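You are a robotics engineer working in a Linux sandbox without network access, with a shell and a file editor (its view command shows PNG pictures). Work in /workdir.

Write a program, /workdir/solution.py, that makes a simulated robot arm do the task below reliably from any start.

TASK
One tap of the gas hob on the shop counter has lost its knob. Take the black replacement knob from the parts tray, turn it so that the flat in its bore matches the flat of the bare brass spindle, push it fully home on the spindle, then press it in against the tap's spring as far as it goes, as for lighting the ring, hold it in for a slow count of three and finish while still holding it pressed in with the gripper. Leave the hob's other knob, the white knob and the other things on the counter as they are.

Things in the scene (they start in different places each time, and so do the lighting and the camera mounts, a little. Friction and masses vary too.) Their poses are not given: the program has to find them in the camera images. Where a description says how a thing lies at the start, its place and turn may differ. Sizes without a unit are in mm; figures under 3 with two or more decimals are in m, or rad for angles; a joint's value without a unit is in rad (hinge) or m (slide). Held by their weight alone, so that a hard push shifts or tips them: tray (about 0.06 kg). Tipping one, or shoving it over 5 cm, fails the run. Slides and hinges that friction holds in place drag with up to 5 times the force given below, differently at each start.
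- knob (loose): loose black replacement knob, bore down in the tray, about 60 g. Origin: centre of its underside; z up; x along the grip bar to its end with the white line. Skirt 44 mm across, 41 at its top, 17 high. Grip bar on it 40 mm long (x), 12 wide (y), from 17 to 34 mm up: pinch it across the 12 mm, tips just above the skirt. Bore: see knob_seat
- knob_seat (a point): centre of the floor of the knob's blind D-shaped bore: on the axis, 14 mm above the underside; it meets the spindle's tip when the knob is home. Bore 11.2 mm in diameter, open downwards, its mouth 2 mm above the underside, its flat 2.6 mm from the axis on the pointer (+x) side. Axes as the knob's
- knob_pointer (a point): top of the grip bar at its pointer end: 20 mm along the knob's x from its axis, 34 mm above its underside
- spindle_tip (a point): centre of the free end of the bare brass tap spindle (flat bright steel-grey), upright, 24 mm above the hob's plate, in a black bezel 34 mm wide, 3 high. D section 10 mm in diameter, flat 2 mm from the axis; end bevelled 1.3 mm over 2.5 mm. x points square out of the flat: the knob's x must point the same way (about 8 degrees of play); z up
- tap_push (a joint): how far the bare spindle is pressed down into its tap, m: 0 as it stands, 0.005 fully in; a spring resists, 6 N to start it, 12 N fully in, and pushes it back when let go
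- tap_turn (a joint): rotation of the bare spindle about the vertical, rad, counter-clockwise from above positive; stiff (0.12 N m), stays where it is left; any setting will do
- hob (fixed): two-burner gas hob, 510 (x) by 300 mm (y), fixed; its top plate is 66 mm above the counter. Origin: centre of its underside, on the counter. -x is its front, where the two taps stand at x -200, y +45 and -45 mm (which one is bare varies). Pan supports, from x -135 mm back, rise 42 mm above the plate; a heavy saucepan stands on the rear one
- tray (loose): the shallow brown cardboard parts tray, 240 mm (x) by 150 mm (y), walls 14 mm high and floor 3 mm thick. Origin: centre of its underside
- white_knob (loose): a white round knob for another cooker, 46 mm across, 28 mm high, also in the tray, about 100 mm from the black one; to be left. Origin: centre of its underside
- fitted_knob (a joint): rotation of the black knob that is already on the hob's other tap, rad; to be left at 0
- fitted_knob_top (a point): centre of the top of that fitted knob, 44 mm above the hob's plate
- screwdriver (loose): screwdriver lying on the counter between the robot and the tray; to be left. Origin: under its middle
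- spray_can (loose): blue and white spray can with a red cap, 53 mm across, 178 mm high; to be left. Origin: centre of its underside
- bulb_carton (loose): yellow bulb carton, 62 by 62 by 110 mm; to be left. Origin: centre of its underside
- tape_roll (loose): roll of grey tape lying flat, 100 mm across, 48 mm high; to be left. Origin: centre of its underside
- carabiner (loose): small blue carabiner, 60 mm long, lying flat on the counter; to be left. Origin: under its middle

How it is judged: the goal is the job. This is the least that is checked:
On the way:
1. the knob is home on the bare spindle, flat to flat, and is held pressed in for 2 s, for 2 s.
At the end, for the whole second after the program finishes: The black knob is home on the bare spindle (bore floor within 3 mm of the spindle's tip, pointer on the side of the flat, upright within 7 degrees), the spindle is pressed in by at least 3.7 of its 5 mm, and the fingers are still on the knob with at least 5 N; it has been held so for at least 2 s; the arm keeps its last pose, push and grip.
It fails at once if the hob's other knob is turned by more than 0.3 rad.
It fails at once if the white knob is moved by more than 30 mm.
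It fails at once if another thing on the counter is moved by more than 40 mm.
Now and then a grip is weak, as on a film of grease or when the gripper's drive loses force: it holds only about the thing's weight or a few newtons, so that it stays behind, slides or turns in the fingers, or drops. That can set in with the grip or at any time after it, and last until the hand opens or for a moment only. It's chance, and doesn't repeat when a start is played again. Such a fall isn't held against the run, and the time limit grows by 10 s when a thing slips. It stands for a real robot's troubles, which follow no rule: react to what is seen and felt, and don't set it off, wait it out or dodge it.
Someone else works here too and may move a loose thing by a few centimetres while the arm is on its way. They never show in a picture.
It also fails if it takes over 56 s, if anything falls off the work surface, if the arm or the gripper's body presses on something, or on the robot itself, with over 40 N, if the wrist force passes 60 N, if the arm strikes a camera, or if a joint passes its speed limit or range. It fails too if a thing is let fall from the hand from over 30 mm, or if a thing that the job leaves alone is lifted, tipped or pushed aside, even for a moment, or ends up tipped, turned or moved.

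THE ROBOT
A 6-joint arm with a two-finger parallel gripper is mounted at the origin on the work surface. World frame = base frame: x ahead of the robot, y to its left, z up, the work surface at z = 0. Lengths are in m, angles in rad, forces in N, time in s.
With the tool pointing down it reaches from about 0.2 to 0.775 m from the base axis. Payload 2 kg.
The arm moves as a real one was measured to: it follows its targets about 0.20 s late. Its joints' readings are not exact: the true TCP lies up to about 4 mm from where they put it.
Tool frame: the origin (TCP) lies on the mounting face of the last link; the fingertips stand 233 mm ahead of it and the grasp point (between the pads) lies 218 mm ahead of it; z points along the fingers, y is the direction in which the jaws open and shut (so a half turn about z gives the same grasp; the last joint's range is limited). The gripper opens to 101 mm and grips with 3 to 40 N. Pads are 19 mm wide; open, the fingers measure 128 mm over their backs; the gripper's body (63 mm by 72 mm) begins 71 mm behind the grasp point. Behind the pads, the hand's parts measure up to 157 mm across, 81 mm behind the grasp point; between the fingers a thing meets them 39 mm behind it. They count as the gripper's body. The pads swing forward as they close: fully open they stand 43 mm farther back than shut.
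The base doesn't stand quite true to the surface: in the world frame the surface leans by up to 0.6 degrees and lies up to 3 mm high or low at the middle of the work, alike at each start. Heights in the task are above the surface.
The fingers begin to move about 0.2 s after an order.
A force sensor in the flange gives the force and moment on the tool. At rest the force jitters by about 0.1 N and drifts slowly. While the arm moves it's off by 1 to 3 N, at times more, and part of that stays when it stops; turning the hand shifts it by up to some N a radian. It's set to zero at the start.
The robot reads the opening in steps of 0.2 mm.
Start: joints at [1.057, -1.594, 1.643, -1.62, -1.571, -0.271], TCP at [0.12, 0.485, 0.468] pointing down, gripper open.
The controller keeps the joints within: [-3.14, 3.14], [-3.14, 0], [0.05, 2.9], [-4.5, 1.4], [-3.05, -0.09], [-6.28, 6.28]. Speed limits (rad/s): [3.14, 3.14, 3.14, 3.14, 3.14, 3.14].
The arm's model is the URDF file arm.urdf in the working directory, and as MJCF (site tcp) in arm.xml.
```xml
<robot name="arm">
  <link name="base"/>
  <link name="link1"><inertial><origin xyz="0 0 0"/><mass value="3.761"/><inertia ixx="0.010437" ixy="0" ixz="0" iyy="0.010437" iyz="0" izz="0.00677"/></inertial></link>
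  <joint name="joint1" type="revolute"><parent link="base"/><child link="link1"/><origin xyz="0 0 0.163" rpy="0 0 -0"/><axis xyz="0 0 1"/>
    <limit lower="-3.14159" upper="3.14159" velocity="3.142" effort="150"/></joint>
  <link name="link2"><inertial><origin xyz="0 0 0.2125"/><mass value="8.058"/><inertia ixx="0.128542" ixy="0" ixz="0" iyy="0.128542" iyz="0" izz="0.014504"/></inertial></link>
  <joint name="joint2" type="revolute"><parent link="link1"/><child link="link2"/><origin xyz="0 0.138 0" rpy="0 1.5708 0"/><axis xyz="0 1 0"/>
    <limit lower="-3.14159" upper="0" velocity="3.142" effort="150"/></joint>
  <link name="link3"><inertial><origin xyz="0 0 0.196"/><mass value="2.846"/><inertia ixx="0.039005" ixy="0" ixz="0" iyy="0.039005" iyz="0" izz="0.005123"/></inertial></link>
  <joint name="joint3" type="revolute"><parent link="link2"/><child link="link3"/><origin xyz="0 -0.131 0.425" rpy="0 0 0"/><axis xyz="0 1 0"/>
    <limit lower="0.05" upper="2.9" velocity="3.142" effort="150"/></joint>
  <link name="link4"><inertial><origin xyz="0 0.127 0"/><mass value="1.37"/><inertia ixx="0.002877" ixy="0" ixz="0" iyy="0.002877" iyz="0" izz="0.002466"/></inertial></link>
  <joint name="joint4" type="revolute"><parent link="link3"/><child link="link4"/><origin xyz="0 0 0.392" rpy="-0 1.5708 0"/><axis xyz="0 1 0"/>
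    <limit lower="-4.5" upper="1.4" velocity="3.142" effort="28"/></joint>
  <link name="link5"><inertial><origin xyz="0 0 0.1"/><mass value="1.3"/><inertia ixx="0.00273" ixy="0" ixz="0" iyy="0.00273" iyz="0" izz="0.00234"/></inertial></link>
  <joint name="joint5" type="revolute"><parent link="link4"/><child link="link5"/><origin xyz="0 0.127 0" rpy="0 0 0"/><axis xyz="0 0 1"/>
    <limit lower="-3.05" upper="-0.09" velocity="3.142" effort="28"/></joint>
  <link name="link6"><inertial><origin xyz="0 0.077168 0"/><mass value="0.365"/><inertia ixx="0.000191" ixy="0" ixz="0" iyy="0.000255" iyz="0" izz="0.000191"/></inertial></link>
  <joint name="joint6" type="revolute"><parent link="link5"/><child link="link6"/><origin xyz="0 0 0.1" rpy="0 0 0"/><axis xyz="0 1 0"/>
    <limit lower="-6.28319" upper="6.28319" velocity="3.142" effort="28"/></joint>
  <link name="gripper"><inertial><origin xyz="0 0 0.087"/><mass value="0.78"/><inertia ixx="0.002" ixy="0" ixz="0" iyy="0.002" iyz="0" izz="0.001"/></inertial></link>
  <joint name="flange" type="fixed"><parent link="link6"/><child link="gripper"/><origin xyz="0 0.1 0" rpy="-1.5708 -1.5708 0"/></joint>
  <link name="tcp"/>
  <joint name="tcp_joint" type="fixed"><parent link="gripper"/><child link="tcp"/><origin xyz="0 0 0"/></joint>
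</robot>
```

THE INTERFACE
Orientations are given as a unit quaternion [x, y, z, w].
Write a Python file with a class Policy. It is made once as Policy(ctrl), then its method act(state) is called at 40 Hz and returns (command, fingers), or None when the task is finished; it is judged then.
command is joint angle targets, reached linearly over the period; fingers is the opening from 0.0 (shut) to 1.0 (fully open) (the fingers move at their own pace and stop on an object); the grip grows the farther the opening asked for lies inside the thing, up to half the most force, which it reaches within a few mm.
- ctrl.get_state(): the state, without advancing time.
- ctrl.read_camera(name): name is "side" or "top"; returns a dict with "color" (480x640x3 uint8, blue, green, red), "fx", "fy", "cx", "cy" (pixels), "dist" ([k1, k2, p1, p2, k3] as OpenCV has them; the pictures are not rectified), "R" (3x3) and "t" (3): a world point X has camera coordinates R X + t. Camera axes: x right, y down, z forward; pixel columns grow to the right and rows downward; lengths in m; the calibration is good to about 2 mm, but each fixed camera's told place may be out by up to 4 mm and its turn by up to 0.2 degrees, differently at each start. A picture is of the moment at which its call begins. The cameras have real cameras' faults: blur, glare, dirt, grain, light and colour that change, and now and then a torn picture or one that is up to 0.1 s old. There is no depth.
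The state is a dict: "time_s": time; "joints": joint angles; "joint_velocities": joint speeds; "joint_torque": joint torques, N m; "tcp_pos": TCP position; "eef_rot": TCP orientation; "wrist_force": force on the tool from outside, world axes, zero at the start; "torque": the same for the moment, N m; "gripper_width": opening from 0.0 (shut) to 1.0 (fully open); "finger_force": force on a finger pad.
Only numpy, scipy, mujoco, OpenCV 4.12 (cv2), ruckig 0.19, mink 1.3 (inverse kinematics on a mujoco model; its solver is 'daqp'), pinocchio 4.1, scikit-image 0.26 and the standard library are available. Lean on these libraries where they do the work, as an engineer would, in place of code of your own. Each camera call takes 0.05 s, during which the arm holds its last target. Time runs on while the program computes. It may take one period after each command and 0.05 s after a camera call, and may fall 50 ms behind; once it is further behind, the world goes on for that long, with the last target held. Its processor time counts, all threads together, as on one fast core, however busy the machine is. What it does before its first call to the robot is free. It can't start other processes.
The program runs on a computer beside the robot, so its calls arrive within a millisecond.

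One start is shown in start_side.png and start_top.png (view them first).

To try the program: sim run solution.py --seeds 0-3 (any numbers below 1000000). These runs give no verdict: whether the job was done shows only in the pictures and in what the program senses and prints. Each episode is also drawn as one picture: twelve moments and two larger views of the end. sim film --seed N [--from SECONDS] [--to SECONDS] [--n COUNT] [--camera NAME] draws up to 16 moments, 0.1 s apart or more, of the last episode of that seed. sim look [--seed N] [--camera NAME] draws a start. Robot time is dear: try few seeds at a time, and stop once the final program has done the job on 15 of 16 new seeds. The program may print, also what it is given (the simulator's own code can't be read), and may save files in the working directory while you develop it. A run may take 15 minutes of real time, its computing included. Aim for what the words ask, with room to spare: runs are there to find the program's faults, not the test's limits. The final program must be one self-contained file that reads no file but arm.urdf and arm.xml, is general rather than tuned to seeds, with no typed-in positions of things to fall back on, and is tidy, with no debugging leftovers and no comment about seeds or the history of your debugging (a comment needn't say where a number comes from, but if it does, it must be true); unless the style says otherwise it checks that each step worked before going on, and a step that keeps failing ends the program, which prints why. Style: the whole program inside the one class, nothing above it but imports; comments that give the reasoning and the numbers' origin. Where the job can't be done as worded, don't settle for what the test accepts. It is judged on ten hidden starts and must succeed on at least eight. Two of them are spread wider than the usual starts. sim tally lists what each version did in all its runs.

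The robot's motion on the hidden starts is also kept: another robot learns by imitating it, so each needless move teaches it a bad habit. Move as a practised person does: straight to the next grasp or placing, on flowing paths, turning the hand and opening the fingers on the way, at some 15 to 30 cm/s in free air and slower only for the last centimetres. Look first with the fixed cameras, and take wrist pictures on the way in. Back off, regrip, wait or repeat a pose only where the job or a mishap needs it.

View /workdir/start_side.png

View /workdir/start_top.png

```bash
cd /workdir; ls -la; cat arm.xml; sim --help; nproc; which python python3
```

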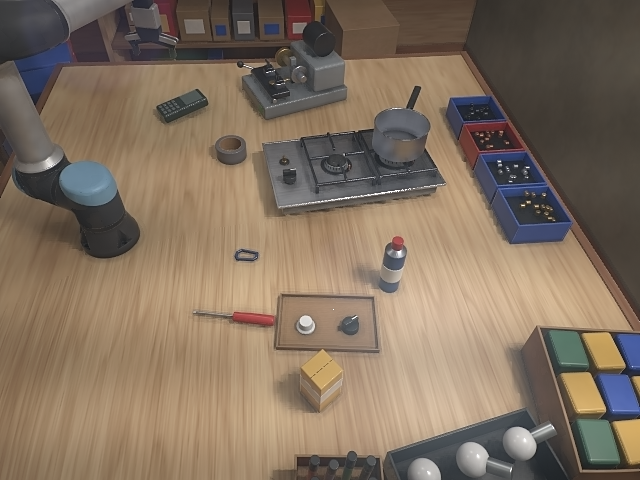

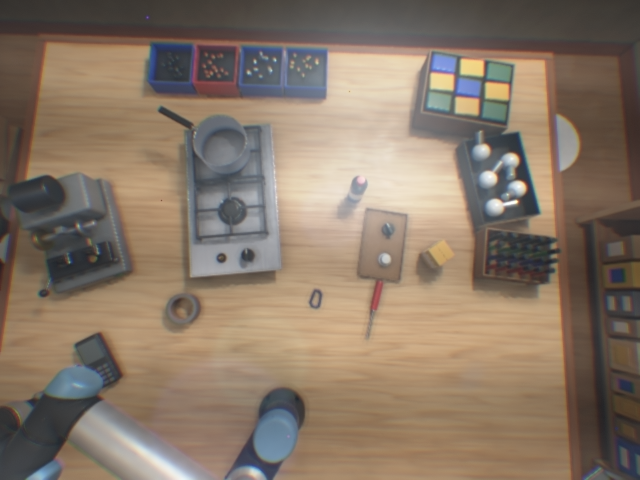

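```text
total 688
drwxr-xr-x  3 agent agent   4096 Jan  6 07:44 .
drwxr-xr-x 23 root  root    4096 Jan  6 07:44 ..
-rw-r--r--  1 agent agent   2849 Jan  1  1970 arm.urdf
-rw-r--r--  1 agent agent   1904 Jan  1  1970 arm.xml
drwxr-xr-x  2 agent agent   4096 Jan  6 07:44 pics
-rw-r--r--  1 agent agent 361852 Jan  1  1970 start_side.png
-rw-r--r--  1 agent agent 315715 Jan  1  1970 start_top.png
<mujoco model="arm">
  <compiler angle="radian" eulerseq="XYZ"/>
  <worldbody>
    <body name="link1" pos="0 0 0.163" euler="0 0 -0">
      <joint name="joint1" axis="0 0 1" range="-3.14159 3.14159" armature="2.91"/>
      <inertial pos="0 0 0" mass="3.761" fullinertia="0.010437 0.010437 0.00677 0 0 0"/>
      <body name="link2" pos="0 0.138 0" euler="0 1.5708 0">
        <joint name="joint2" axis="0 1 0" range="-3.14159 0" armature="2.91"/>
        <inertial pos="0 0 0.2125" mass="8.058" fullinertia="0.128542 0.128542 0.014504 0 0 0"/>
        <body name="link3" pos="0 -0.131 0.425" euler="0 0 0">
          <joint name="joint3" axis="0 1 0" range="0.05 2.9" armature="2.58"/>
          <inertial pos="0 0 0.196" mass="2.846" fullinertia="0.039005 0.039005 0.005123 0 0 0"/>
          <body name="link4" pos="0 0 0.392" euler="-0 1.5708 0">
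            <joint name="joint4" axis="0 1 0" range="-4.5 1.4" armature="0.302"/>
            <inertial pos="0 0.127 0" mass="1.37" fullinertia="0.002877 0.002877 0.002466 0 0 0"/>
            <body name="link5" pos="0 0.127 0" euler="0 0 0">
              <joint name="joint5" axis="0 0 1" range="-3.05 -0.09" armature="0.297"/>
              <inertial pos="0 0 0.1" mass="1.3" fullinertia="0.00273 0.00273 0.00234 0 0 0"/>
              <body name="link6" pos="0 0 0.1" euler="0 0 0">
                <joint name="joint6" axis="0 1 0" range="-6.28319 6.28319" armature="0.292"/>
                <inertial pos="0 0.077168 0" mass="0.365" fullinertia="0.000191 0.000255 0.000191 0 0 0"/>
                <body name="gripper" pos="0 0.1 0" euler="-1.5708 -1.5708 0">
                  <inertial pos="0 0 0.087" mass="0.78" diaginertia="0.002 0.002 0.001"/>
                  <site name="tcp" pos="0 0 0"/>
                </body>
              </body>
            </body>
          </body>
        </body>
      </body>
    </body>
  </worldbody>
</mujoco>usage: sim [-h] {run,look,film,tally} ...

positional arguments:
  {run,look,film,tally}

options:
  -h, --help            show this help message and exit
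4
/bin/python
/bin/python3
```

```bash
cd /workdir; for c in run look film tally; do sim $c --help; done; ls pics; python -c "
import cv2
a=cv2.imread('start_side.png');b=cv2.imread('start_top.png')
f=lambda im,x,y:cv2.resize(im[y-30:y+30,x-40:x+40],None,fx=8,fy=8,interpolation=cv2.INTER_CUBIC)
import numpy as np
cv2.imwrite('z.png',np.vstack([np.hstack([f(a,288,168),f(a,328,324)]),np.hstack([f(b,235,257),f(b,386,244)])]))
"; python -c "import matplotlib, torch"
```

View /workdir/z.png

```text
usage: sim run [-h] [--seeds SEEDS] [--film] program

positional arguments:
  program

options:
  -h, --help     show this help message and exit
  --seeds SEEDS
  --film
usage: sim look [-h] [--seed SEED] [--camera CAMERA]

options:
  -h, --help       show this help message and exit
  --seed SEED
  --camera CAMERA
usage: sim film [-h] [--seed SEED] [--from START] [--to STOP] [--n N]
                [--camera CAMERA]

options:
  -h, --help       show this help message and exit
  --seed SEED
  --from START
  --to STOP
  --n N
  --camera CAMERA
usage: sim tally [-h] [program]

positional arguments:
  program

options:
  -h, --help  show this help message and exit
Traceback (most recent call last):
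  File "<string>", line 1, in <module>
    import matplotlib, torch
ModuleNotFoundError: No module named 'matplotlib'
```

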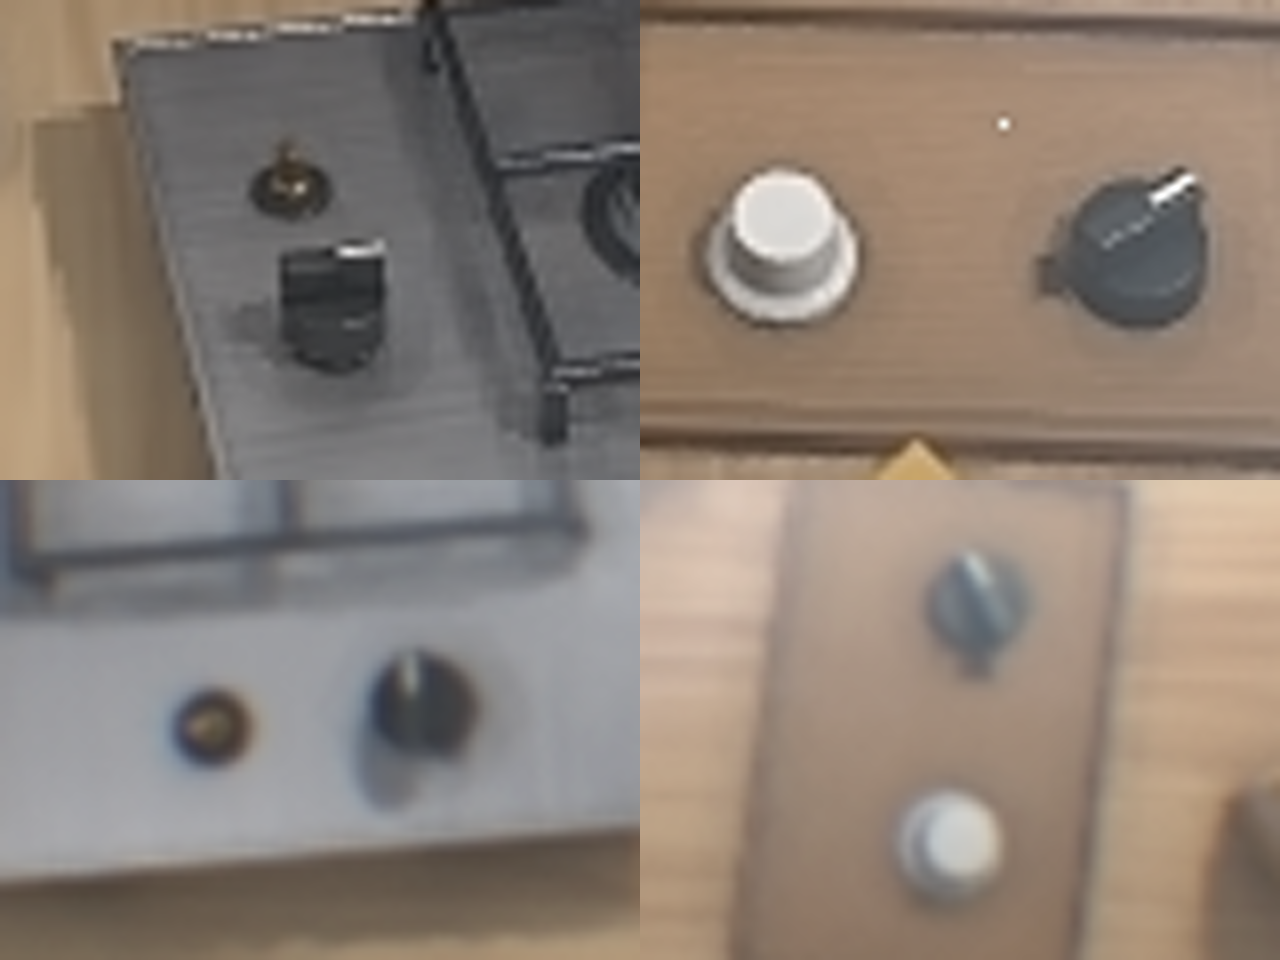

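```bash
cd /workdir; mkdir -p d; cat > probe.py <<'E'
import numpy as np, pickle, time, os
class Policy:
    def __init__(s, ctrl):
        s.c=ctrl
    def act(s, st):
        out={'st':st,'side':[],'top':[]}
        for i in range(6):
            for n in('side','top'): out[n].append(s.c.read_camera(n))
        k=len([f for f in os.listdir('d') if f.startswith('p')])
        pickle.dump(out,open(f'd/p{k}_{os.getpid()}.pkl','wb'))
        print(k,st)
        for n in('side','top'):
            c=out[n][0]; print(n,{a:b for a,b in c.items() if a!='color'}, -c['R'].T@c['t'])
        return None
E
time sim run probe.py --seeds 0-1; sim look --seed 2; ls d pics
```

```text
seed 0: ran (1.9 s)
  peaks (forces smoothed over 0.04 s; joint_speed as a share of its limit): {'wrist_N': 0.02, 'joint_speed': 0.0}
  printed:
    0 {'time_s': 0.0, 'joints': array([ 1.056696, -1.5939  ,  1.643412, -1.6203  , -1.5708  , -0.27132 ]), 'joint_velocities': array([ 0.00031297, -0.00022049, -0.00033037, -0.00033478, -0.00040488,
            0.00015979]), 'joint_torque': array([-7.63010992e-02, -2.13719151e+01, -2.25164542e+01, -2.43629002e+00,
           -1.32176912e-02,  1.22205286e-02]), 'tcp_pos': array([0.12019884, 0.48532835, 0.46848797]), 'eef_rot': array([ 7.87528520e-01,  6.16278208e-01, -3.14367678e-06,  3.29002790e-06]), 'wrist_force': array([0., 0., 0.]), 'torque': array([-8.11872329e-05, -1.14233030e-03,  6.91007481e-04]), 'finger_force': 0.0, 'gripper_width': 1.001111111111111}
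    side {'fx': 485.0, 'fy': 485.0, 'cx': 310.5, 'cy': 219.0, 'dist': array([ 0.16, -0.22,  0.  ,  0.  ,  0.  ]), 'R': array([[ 0.9940139 , -0.1091958 ,  0.00355657],
           [-0.07725819, -0.72555661, -0.68381195],
           [ 0.07724989,  0.67944381, -0.72964962]]), 't': array([-0.56386004,  0.0310461 ,  1.37695529])} [ 0.45651364 -0.9746092   1.02793001]
    top {'fx': 349.56, 'fy': 349.56, 'cx': 319.68666666666667, 'cy': 246.68666666666664, 'dist': array([0., 0., 0., 0., 0.]), 'R': array([[-0.00588058, -0.99997449,  0.00405331],
           [-0.9877904 ,  0.0051778 , -0.15570266],
           [ 0.1556777 , -0.00491944, -0.98779565]]), 't': array([-0.09802725,  0.56097055,  1.141237  ])} [ 0.37587971 -0.09531509  1.21505089]
seed 1: ran (1.9 s)
  peaks (forces smoothed over 0.04 s; joint_speed as a share of its limit): {'wrist_N': 0.02, 'joint_speed': 0.0}
  printed:
    1 {'time_s': 0.0, 'joints': array([ 1.056696, -1.5939  ,  1.6434  , -1.620312, -1.5708  , -0.271296]), 'joint_velocities': array([-2.05739491e-04,  1.45159754e-04, -2.19737545e-04, -5.38167630e-05,
            1.03851300e-03,  8.14278656e-04]), 'joint_torque': array([-6.96732284e-02, -2.14119938e+01, -2.25013271e+01, -2.43175106e+00,
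            2.05564637e-02,  2.84569995e-02]), 'tcp_pos': array([0.12020013, 0.48533064, 0.46849507]), 'eef_rot': array([ 7.87535916e-01,  6.16268757e-01,  7.94291287e-06, -1.30214575e-06]), 'wrist_force': array([0., 0., 0.]), 'torque': array([0.01324026, 0.00882633, 0.00498907]), 'finger_force': 0.0, 'gripper_width': 1.001111111111111}
    side {'fx': 485.0, 'fy': 485.0, 'cx': 310.5, 'cy': 219.0, 'dist': array([ 0.16, -0.22,  0.  ,  0.  ,  0.  ]), 'R': array([[ 0.99067178, -0.13447849, -0.02202179],
           [-0.11380544, -0.72759676, -0.67649928],
           [ 0.07495162,  0.67269494, -0.73611397]]), 't': array([-0.557977  ,  0.05834559,  1.37872189])} [ 0.45607467 -0.96004308  1.04207954]
    top {'fx': 349.56, 'fy': 349.56, 'cx': 319.68666666666667, 'cy': 246.68666666666664, 'dist': array([0., 0., 0., 0., 0.]), 'R': array([[-1.99885454e-02, -9.99799979e-01, -6.78395380e-04],
           [-9.86245185e-01,  1.98288943e-02, -1.64095246e-01],
           [ 1.64075875e-01, -2.61096110e-03, -9.86444266e-01]]), 't': array([-0.07737944,  0.56076312,  1.16151003])} [ 0.36092745 -0.08545062  1.23773098]
2 run
picture: /workdir/pics/look_1.png
d:
p0_959.pkl
p1_960.pkl

pics:
look_1.png

real	0m8.076s
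user	0m0.021s
sys	0m0.005s
```

View /workdir/pics/look_1.png

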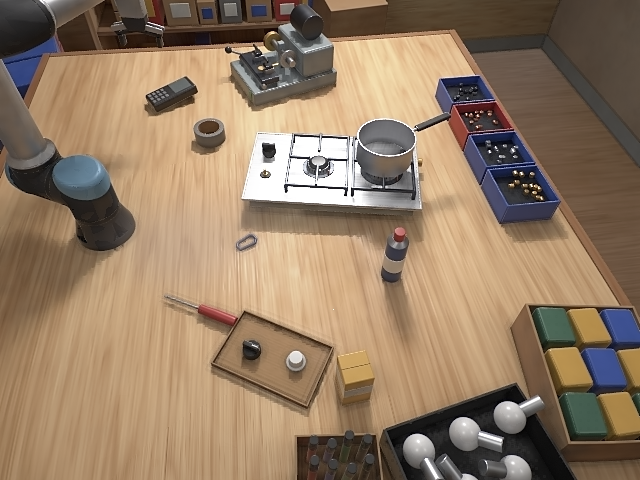

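```bash
cd /workdir; mv d/p0_*.pkl d/p0.pkl; mv d/p1_*.pkl d/p1.pkl; cat > probe.py <<'E'
import numpy as np, pickle, time, os
class Policy:
    def __init__(s, ctrl):
        s.c=ctrl
    def act(s, st):
        out={'st':st,'side':[],'top':[]}
        for i in range(4):
            for n in('side','top'): out[n].append(s.c.read_camera(n))
        k=len([f for f in os.listdir('d') if f.startswith('p')])
        pickle.dump(out,open(f'd/p{k}.pkl','wb'))
        print(k)
        return None
E
for s in $(seq 2 19); do sim run probe.py --seeds $s | tr '\n' ' ' | cut -c1-200; echo; done; python -c "
import pickle,cv2,numpy as np
for n in ('side','top'):
  ims=[pickle.load(open(f'd/p{i}.pkl','rb'))[n][0]['color'] for i in range(20)]
  ims=[i[60:420,120:520] for i in ims]
  cv2.imwrite(f'm_{n}.png',np.vstack([np.hstack(ims[i*5:i*5+5]) for i in range(4)]))
"
```

View /workdir/m_side.png

View /workdir/m_top.png

```text
seed 2: ran (1.7 s)   peaks (forces smoothed over 0.04 s; joint_speed as a share of its limit): {'wrist_N': 0.02, 'joint_speed': 0.0}   printed:     2 1 run 

seed 3: ran (1.7 s)   peaks (forces smoothed over 0.04 s; joint_speed as a share of its limit): {'wrist_N': 0.02, 'joint_speed': 0.0}   printed:     3 1 run 

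seed 4: ran (1.7 s)   peaks (forces smoothed over 0.04 s; joint_speed as a share of its limit): {'wrist_N': 0.02, 'joint_speed': 0.0}   printed:     4 1 run 

seed 5: ran (1.7 s)   peaks (forces smoothed over 0.04 s; joint_speed as a share of its limit): {'wrist_N': 0.02, 'joint_speed': 0.0}   printed:     5 1 run 

seed 6: ran (1.7 s)   peaks (forces smoothed over 0.04 s; joint_speed as a share of its limit): {'wrist_N': 0.02, 'joint_speed': 0.0}   printed:     6 1 run 

seed 7: ran (1.7 s)   peaks (forces smoothed over 0.04 s; joint_speed as a share of its limit): {'wrist_N': 0.02, 'joint_speed': 0.0}   printed:     7 1 run 

seed 8: ran (1.7 s)   peaks (forces smoothed over 0.04 s; joint_speed as a share of its limit): {'wrist_N': 0.02, 'joint_speed': 0.0}   printed:     8 1 run 

seed 9: ran (1.7 s)   peaks (forces smoothed over 0.04 s; joint_speed as a share of its limit): {'wrist_N': 0.02, 'joint_speed': 0.0}   printed:     9 1 run 

seed 10: ran (1.7 s)   peaks (forces smoothed over 0.04 s; joint_speed as a share of its limit): {'wrist_N': 0.02, 'joint_speed': 0.0}   printed:     10 1 run 

seed 11: ran (1.7 s)   peaks (forces smoothed over 0.04 s; joint_speed as a share of its limit): {'wrist_N': 0.02, 'joint_speed': 0.0}   printed:     11 1 run 

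seed 12: ran (1.7 s)   peaks (forces smoothed over 0.04 s; joint_speed as a share of its limit): {'wrist_N': 0.02, 'joint_speed': 0.0}   printed:     12 1 run 

seed 13: ran (1.7 s)   peaks (forces smoothed over 0.04 s; joint_speed as a share of its limit): {'wrist_N': 0.02, 'joint_speed': 0.0}   printed:     13 1 run 

seed 14: ran (1.7 s)   peaks (forces smoothed over 0.04 s; joint_speed as a share of its limit): {'wrist_N': 0.02, 'joint_speed': 0.0}   printed:     14 1 run 

seed 15: ran (1.7 s)   peaks (forces smoothed over 0.04 s; joint_speed as a share of its limit): {'wrist_N': 0.02, 'joint_speed': 0.0}   printed:     15 1 run 

seed 16: ran (1.7 s)   peaks (forces smoothed over 0.04 s; joint_speed as a share of its limit): {'wrist_N': 0.02, 'joint_speed': 0.0}   printed:     16 1 run 

seed 17: ran (1.7 s)   peaks (forces smoothed over 0.04 s; joint_speed as a share of its limit): {'wrist_N': 0.02, 'joint_speed': 0.0}   printed:     17 1 run 

seed 18: ran (1.7 s)   peaks (forces smoothed over 0.04 s; joint_speed as a share of its limit): {'wrist_N': 0.02, 'joint_speed': 0.0}   printed:     18 1 run 

seed 19: ran (1.7 s)   peaks (forces smoothed over 0.04 s; joint_speed as a share of its limit): {'wrist_N': 0.02, 'joint_speed': 0.0}   printed:     19 1 run
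```

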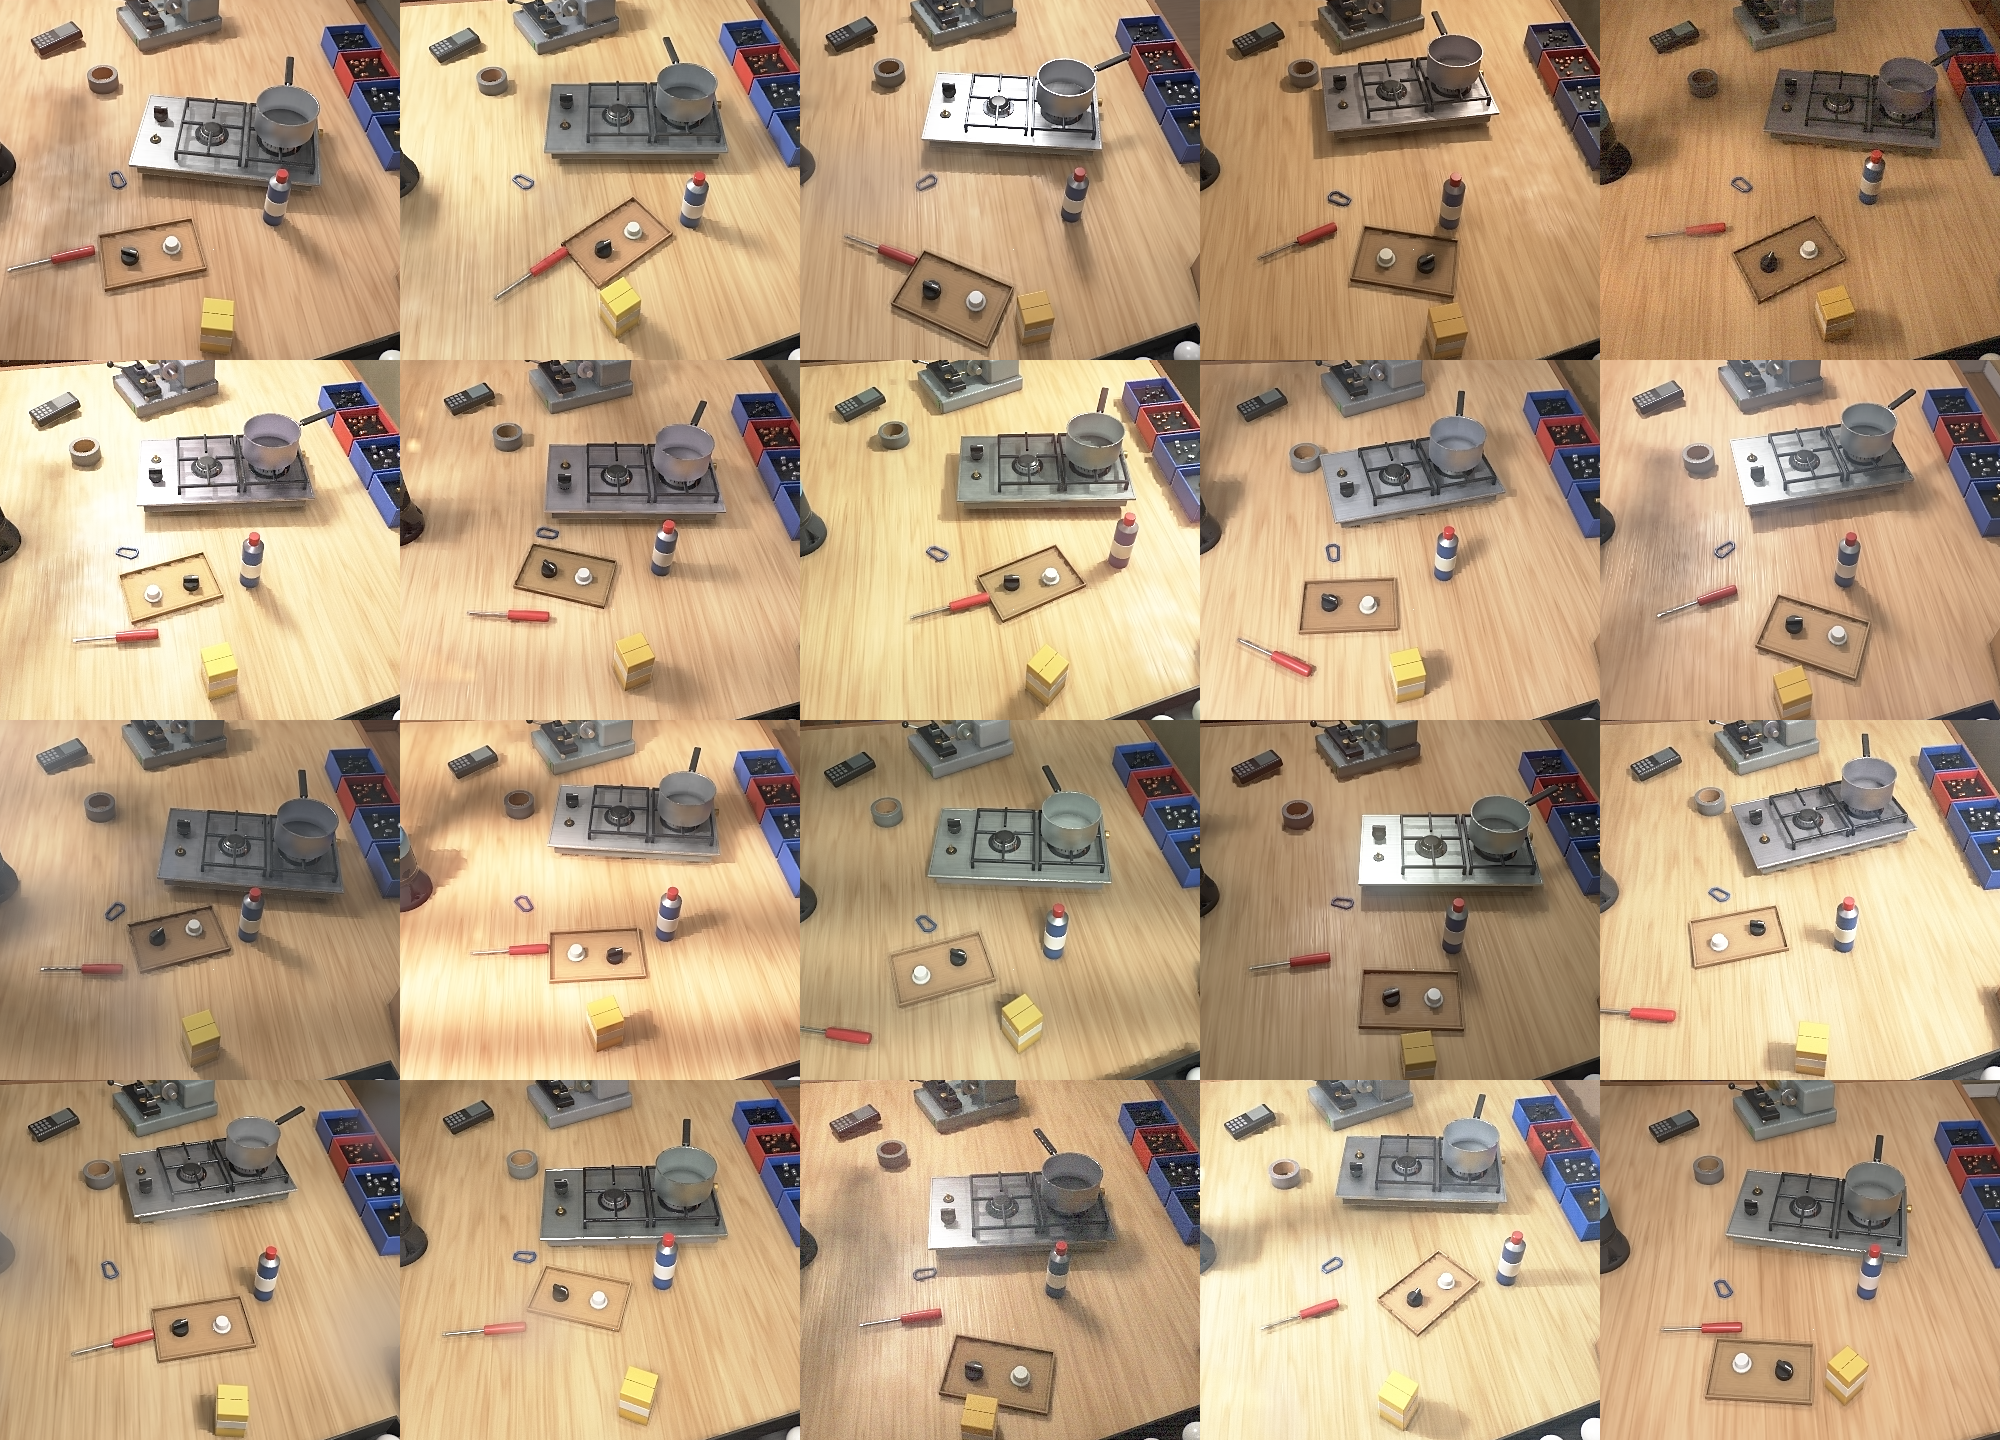

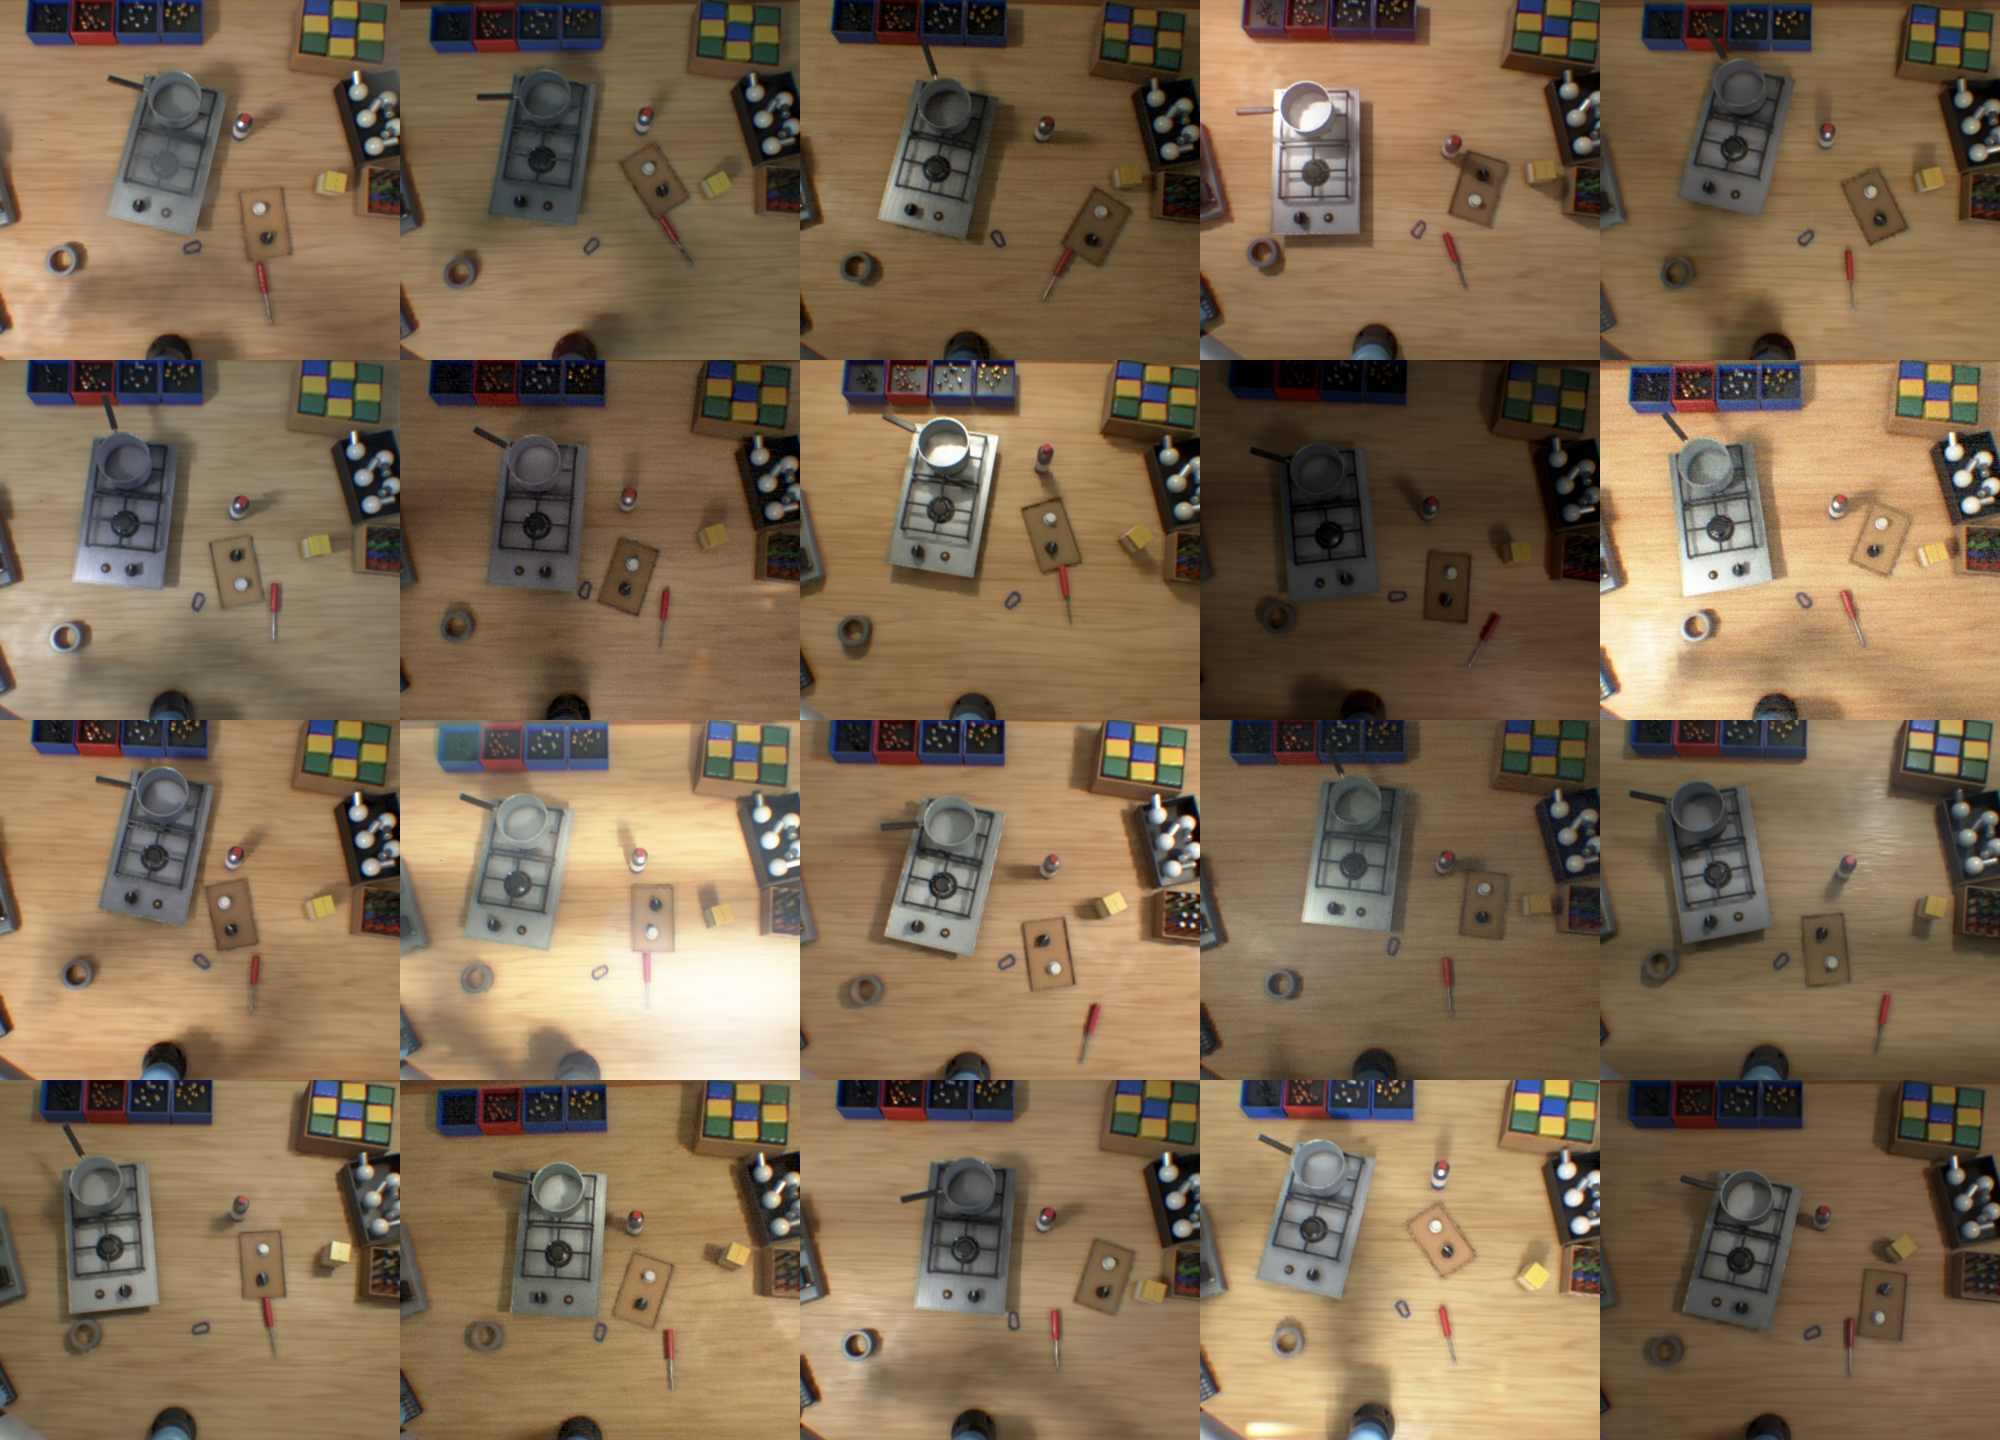

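```bash
cd /workdir; cat > v0.py <<'E'
import numpy as np, cv2, pickle
def load(i):
    d=pickle.load(open(f'd/p{i}.pkl','rb')); o={}
    for n in('side','top'):
        c=dict(d[n][0]); c['img']=np.mean([f['color'] for f in d[n]],0).astype(np.float32); c['fr']=[f['color'] for f in d[n]]; o[n]=c
    return o
def proj(c,P):
    X=P@c['R'].T+c['t']; x=X[...,:2]/X[...,2:]; r=(x*x).sum(-1,keepdims=True); k=c['dist']
    return x*(1+r*(k[0]+r*(k[1]+r*k[4])))*[c['fx'],c['fy']]+[c['cx'],c['cy']]
S=.003; xs=np.arange(.2,.85,S); ys=np.arange(-.6,.5,S)
def ortho(c,z,img):
    G=np.stack(np.broadcast_arrays(xs[:,None],ys[None],z),-1); uv=proj(c,G).astype(np.float32)
    return cv2.remap(img,uv[...,0],uv[...,1],cv2.INTER_LINEAR)
def ringk(r0,r1,n=8):
    a=np.arange(-14,15)*S; R=np.hypot(a[:,None],a[None]); A=np.arctan2(a[:,None],a[None])
    out=[]
    for k in range(n):
        m=((R>=r0)&(R<r1)&(((A+np.pi)/(2*np.pi)*n).astype(int)%n==k)).astype(np.float32); out.append(m/m.sum())
    return out
def spot(c,z,r,r0,r1,sign=1):
    L=np.log(ortho(c,z,c['img'].mean(2))+8)*sign
    inner=cv2.filter2D(L,-1,ringk(0,r,1)[0])
    sec=np.sort([cv2.filter2D(L,-1,k) for k in ringk(r0,r1)],0)
    return sec[:3].mean(0)-inner
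def peaks(m,n):
    p=np.argwhere((m==cv2.dilate(m,np.ones((9,9)))));v=m[p[:,0],p[:,1]];o=np.argsort(-v)[:n]
    return [(round(xs[p[k,0]],3),round(ys[p[k,1]],3),round(float(v[k]),2)) for k in o]
if __name__=='__main__':
  np.set_printoptions(legacy='1.25')
  for i in range(20):
    o=load(i)
    f=lambda *a:np.minimum(*[cv2.dilate(spot(o[n],*a),np.ones((3,3))) +spot(o[n],*a) for n in o])/2
    print(i,'knob',peaks(f(.018,.018,.028,.037),3),'white',peaks(f(.018,.016,.028,.037,-1),2))
    print('    fit',peaks(f(.066+.025,.018,.028,.037),2),'sp',peaks(f(.069,.015,.021,.030),3))
E
python v0.py
```

```text
0 knob [(0.386, -0.327, 0.48), (0.77, -0.192, 0.14), (0.5, -0.336, 0.13)] white [(0.485, -0.303, 0.34), (0.323, 0.348, 0.22)]
    fit [(0.491, 0.09, 0.72), (0.47, -0.003, 0.2)] sp [(0.473, 0.009, 0.3), (0.494, 0.108, 0.22), (0.488, 0.084, 0.2)]
1 knob [(0.548, -0.315, 0.53), (0.503, 0.111, 0.21), (0.848, -0.6, 0.2)] white [(0.632, -0.27, 0.3), (0.293, 0.369, 0.11)]
    fit [(0.512, 0.165, 0.55), (0.848, 0.147, 0.17)] sp [(0.512, 0.186, 0.35), (0.5, 0.081, 0.31), (0.779, 0.057, 0.17)]
2 knob [(0.386, -0.426, 0.75), (0.287, -0.318, 0.16), (0.284, 0.393, 0.15)] white [(0.488, -0.456, 0.45), (0.293, 0.363, 0.11)]
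    fit [(0.473, 0.192, 1.02), (0.455, 0.09, 0.4)] sp [(0.458, 0.102, 0.63), (0.47, 0.204, 0.26), (0.635, 0.198, 0.22)]
3 knob [(0.59, -0.369, 0.61), (0.308, 0.42, 0.21), (0.587, 0.057, 0.17)] white [(0.503, -0.333, 0.42), (0.533, 0.288, 0.18)]
    fit [(0.425, 0.249, 0.76), (0.68, -0.255, 0.26)] sp [(0.428, 0.159, 0.56), (0.422, 0.24, 0.26), (0.422, 0.264, 0.25)]
4 knob [(0.458, -0.363, 0.46), (0.245, 0.363, 0.21), (0.848, -0.6, 0.19)] white [(0.557, -0.33, 0.5), (0.848, 0.117, 0.16)]
    fit [(0.551, 0.225, 0.53), (0.527, 0.117, 0.22)] sp [(0.533, 0.132, 0.47), (0.548, 0.213, 0.23), (0.761, -0.153, 0.2)]
5 knob [(0.524, -0.228, 0.66), (0.482, 0.222, 0.43), (0.848, -0.6, 0.21)] white [(0.26, 0.339, 0.14), (0.683, 0.09, 0.13)]
    fit [(0.47, 0.123, 0.66), (0.479, 0.198, 0.31)] sp [(0.482, 0.213, 0.49), (0.47, 0.12, 0.39), (0.542, 0.066, 0.2)]
6 knob [(0.482, 0.168, 0.57), (0.428, -0.192, 0.57), (0.281, 0.408, 0.3)] white [(0.512, -0.213, 0.39), (0.704, 0.099, 0.09)]
    fit [(0.479, 0.078, 0.71), (0.482, 0.147, 0.35)] sp [(0.485, 0.162, 0.6), (0.743, 0.216, 0.16), (0.725, 0.0, 0.14)]
7 knob [(0.557, -0.255, 0.61), (0.272, 0.435, 0.35), (0.848, -0.225, 0.17)] white [(0.671, -0.243, 0.25), (0.515, -0.243, 0.1)]
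    fit [(0.53, 0.198, 0.49), (0.512, 0.087, 0.24)] sp [(0.512, 0.102, 0.47), (0.524, 0.186, 0.32), (0.788, 0.228, 0.18)]
8 knob [(0.383, -0.276, 0.51), (0.287, 0.312, 0.29), (0.434, 0.147, 0.2)] white [(0.473, -0.291, 0.36), (0.665, 0.126, 0.1)]
    fit [(0.44, 0.054, 0.43), (0.431, 0.135, 0.28)] sp [(0.428, 0.147, 0.62), (0.44, 0.081, 0.25), (0.611, 0.039, 0.2)]
9 knob [(0.548, -0.357, 0.63), (0.482, 0.198, 0.35), (0.848, -0.6, 0.19)] white [(0.647, -0.387, 0.32), (0.794, 0.132, 0.2)]
    fit [(0.482, 0.108, 0.48), (0.47, 0.183, 0.36)] sp [(0.473, 0.198, 0.52), (0.539, -0.6, 0.13), (0.71, 0.297, 0.11)]
10 knob [(0.461, -0.219, 0.4), (0.296, -0.3, 0.14), (0.359, -0.111, 0.11)] white [(0.557, -0.183, 0.44), (0.689, 0.126, 0.11)]
    fit [(0.557, 0.135, 0.35), (0.539, 0.027, 0.34)] sp [(0.539, 0.042, 0.48), (0.557, 0.12, 0.15), (0.719, 0.027, 0.1)]
11 knob [(0.569, -0.276, 0.35), (0.848, -0.6, 0.14), (0.302, 0.384, 0.09)] white [(0.47, -0.264, 0.19), (0.713, 0.27, 0.08)]
    fit [(0.494, 0.279, 0.42), (0.479, 0.174, 0.33)] sp [(0.479, 0.189, 0.46), (0.497, 0.273, 0.21), (0.548, 0.126, 0.14)]
12 knob [(0.443, -0.252, 0.55), (0.848, -0.6, 0.14), (0.209, -0.426, 0.13)] white [(0.347, -0.291, 0.36), (0.575, 0.093, 0.11)]
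    fit [(0.479, 0.171, 0.47), (0.461, 0.069, 0.31)] sp [(0.464, 0.081, 0.57), (0.482, 0.186, 0.22), (0.521, 0.021, 0.2)]
13 knob [(0.518, -0.381, 0.5), (0.848, -0.6, 0.11), (0.302, -0.258, 0.11)] white [(0.62, -0.387, 0.42), (0.29, 0.309, 0.15)]
    fit [(0.539, 0.129, 0.44), (0.527, 0.03, 0.27)] sp [(0.533, 0.042, 0.46), (0.803, 0.165, 0.16), (0.542, 0.117, 0.12)]
14 knob [(0.449, -0.18, 0.46), (0.353, 0.39, 0.24), (0.848, -0.597, 0.16)] white [(0.353, -0.216, 0.22), (0.716, 0.177, 0.08)]
    fit [(0.482, 0.186, 0.33), (0.671, -0.249, 0.32)] sp [(0.5, 0.102, 0.38), (0.674, -0.249, 0.23), (0.476, 0.207, 0.23)]
15 knob [(0.506, -0.297, 0.52), (0.848, -0.6, 0.33), (0.449, 0.258, 0.22)] white [(0.617, -0.3, 0.38), (0.557, 0.222, 0.11)]
    fit [(0.746, -0.204, 0.33), (0.452, 0.162, 0.3)] sp [(0.443, 0.252, 0.49), (0.716, 0.144, 0.25), (0.695, 0.351, 0.19)]
16 knob [(0.443, -0.222, 0.49), (0.839, -0.6, 0.18), (0.47, 0.147, 0.17)] white [(0.539, -0.255, 0.26), (0.686, 0.123, 0.09)]
    fit [(0.464, 0.111, 0.38), (0.716, 0.141, 0.21)] sp [(0.458, 0.021, 0.4), (0.464, 0.129, 0.23), (0.704, -0.054, 0.17)]
17 knob [(0.47, -0.438, 0.41), (0.848, -0.6, 0.34), (0.449, 0.093, 0.2)] white [(0.578, -0.456, 0.37), (0.29, 0.39, 0.13)]
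    fit [(0.446, 0.0, 0.37), (0.452, 0.081, 0.21)] sp [(0.452, 0.093, 0.45), (0.521, -0.051, 0.19), (0.608, -0.051, 0.13)]
18 knob [(0.602, -0.246, 0.48), (0.509, 0.312, 0.3), (0.257, 0.324, 0.23)] white [(0.692, -0.195, 0.16), (0.737, 0.288, 0.11)]
    fit [(0.497, 0.219, 0.42), (0.512, 0.276, 0.29)] sp [(0.518, 0.3, 0.35), (0.497, 0.201, 0.15), (0.734, 0.102, 0.12)]
19 knob [(0.848, -0.6, 0.29), (0.494, -0.399, 0.28), (0.746, -0.114, 0.22)] white [(0.395, -0.378, 0.41), (0.767, -0.072, 0.09)]
    fit [(0.425, 0.087, 0.51), (0.446, 0.156, 0.23)] sp [(0.446, 0.174, 0.51), (0.422, 0.102, 0.3), (0.485, 0.021, 0.21)]
```

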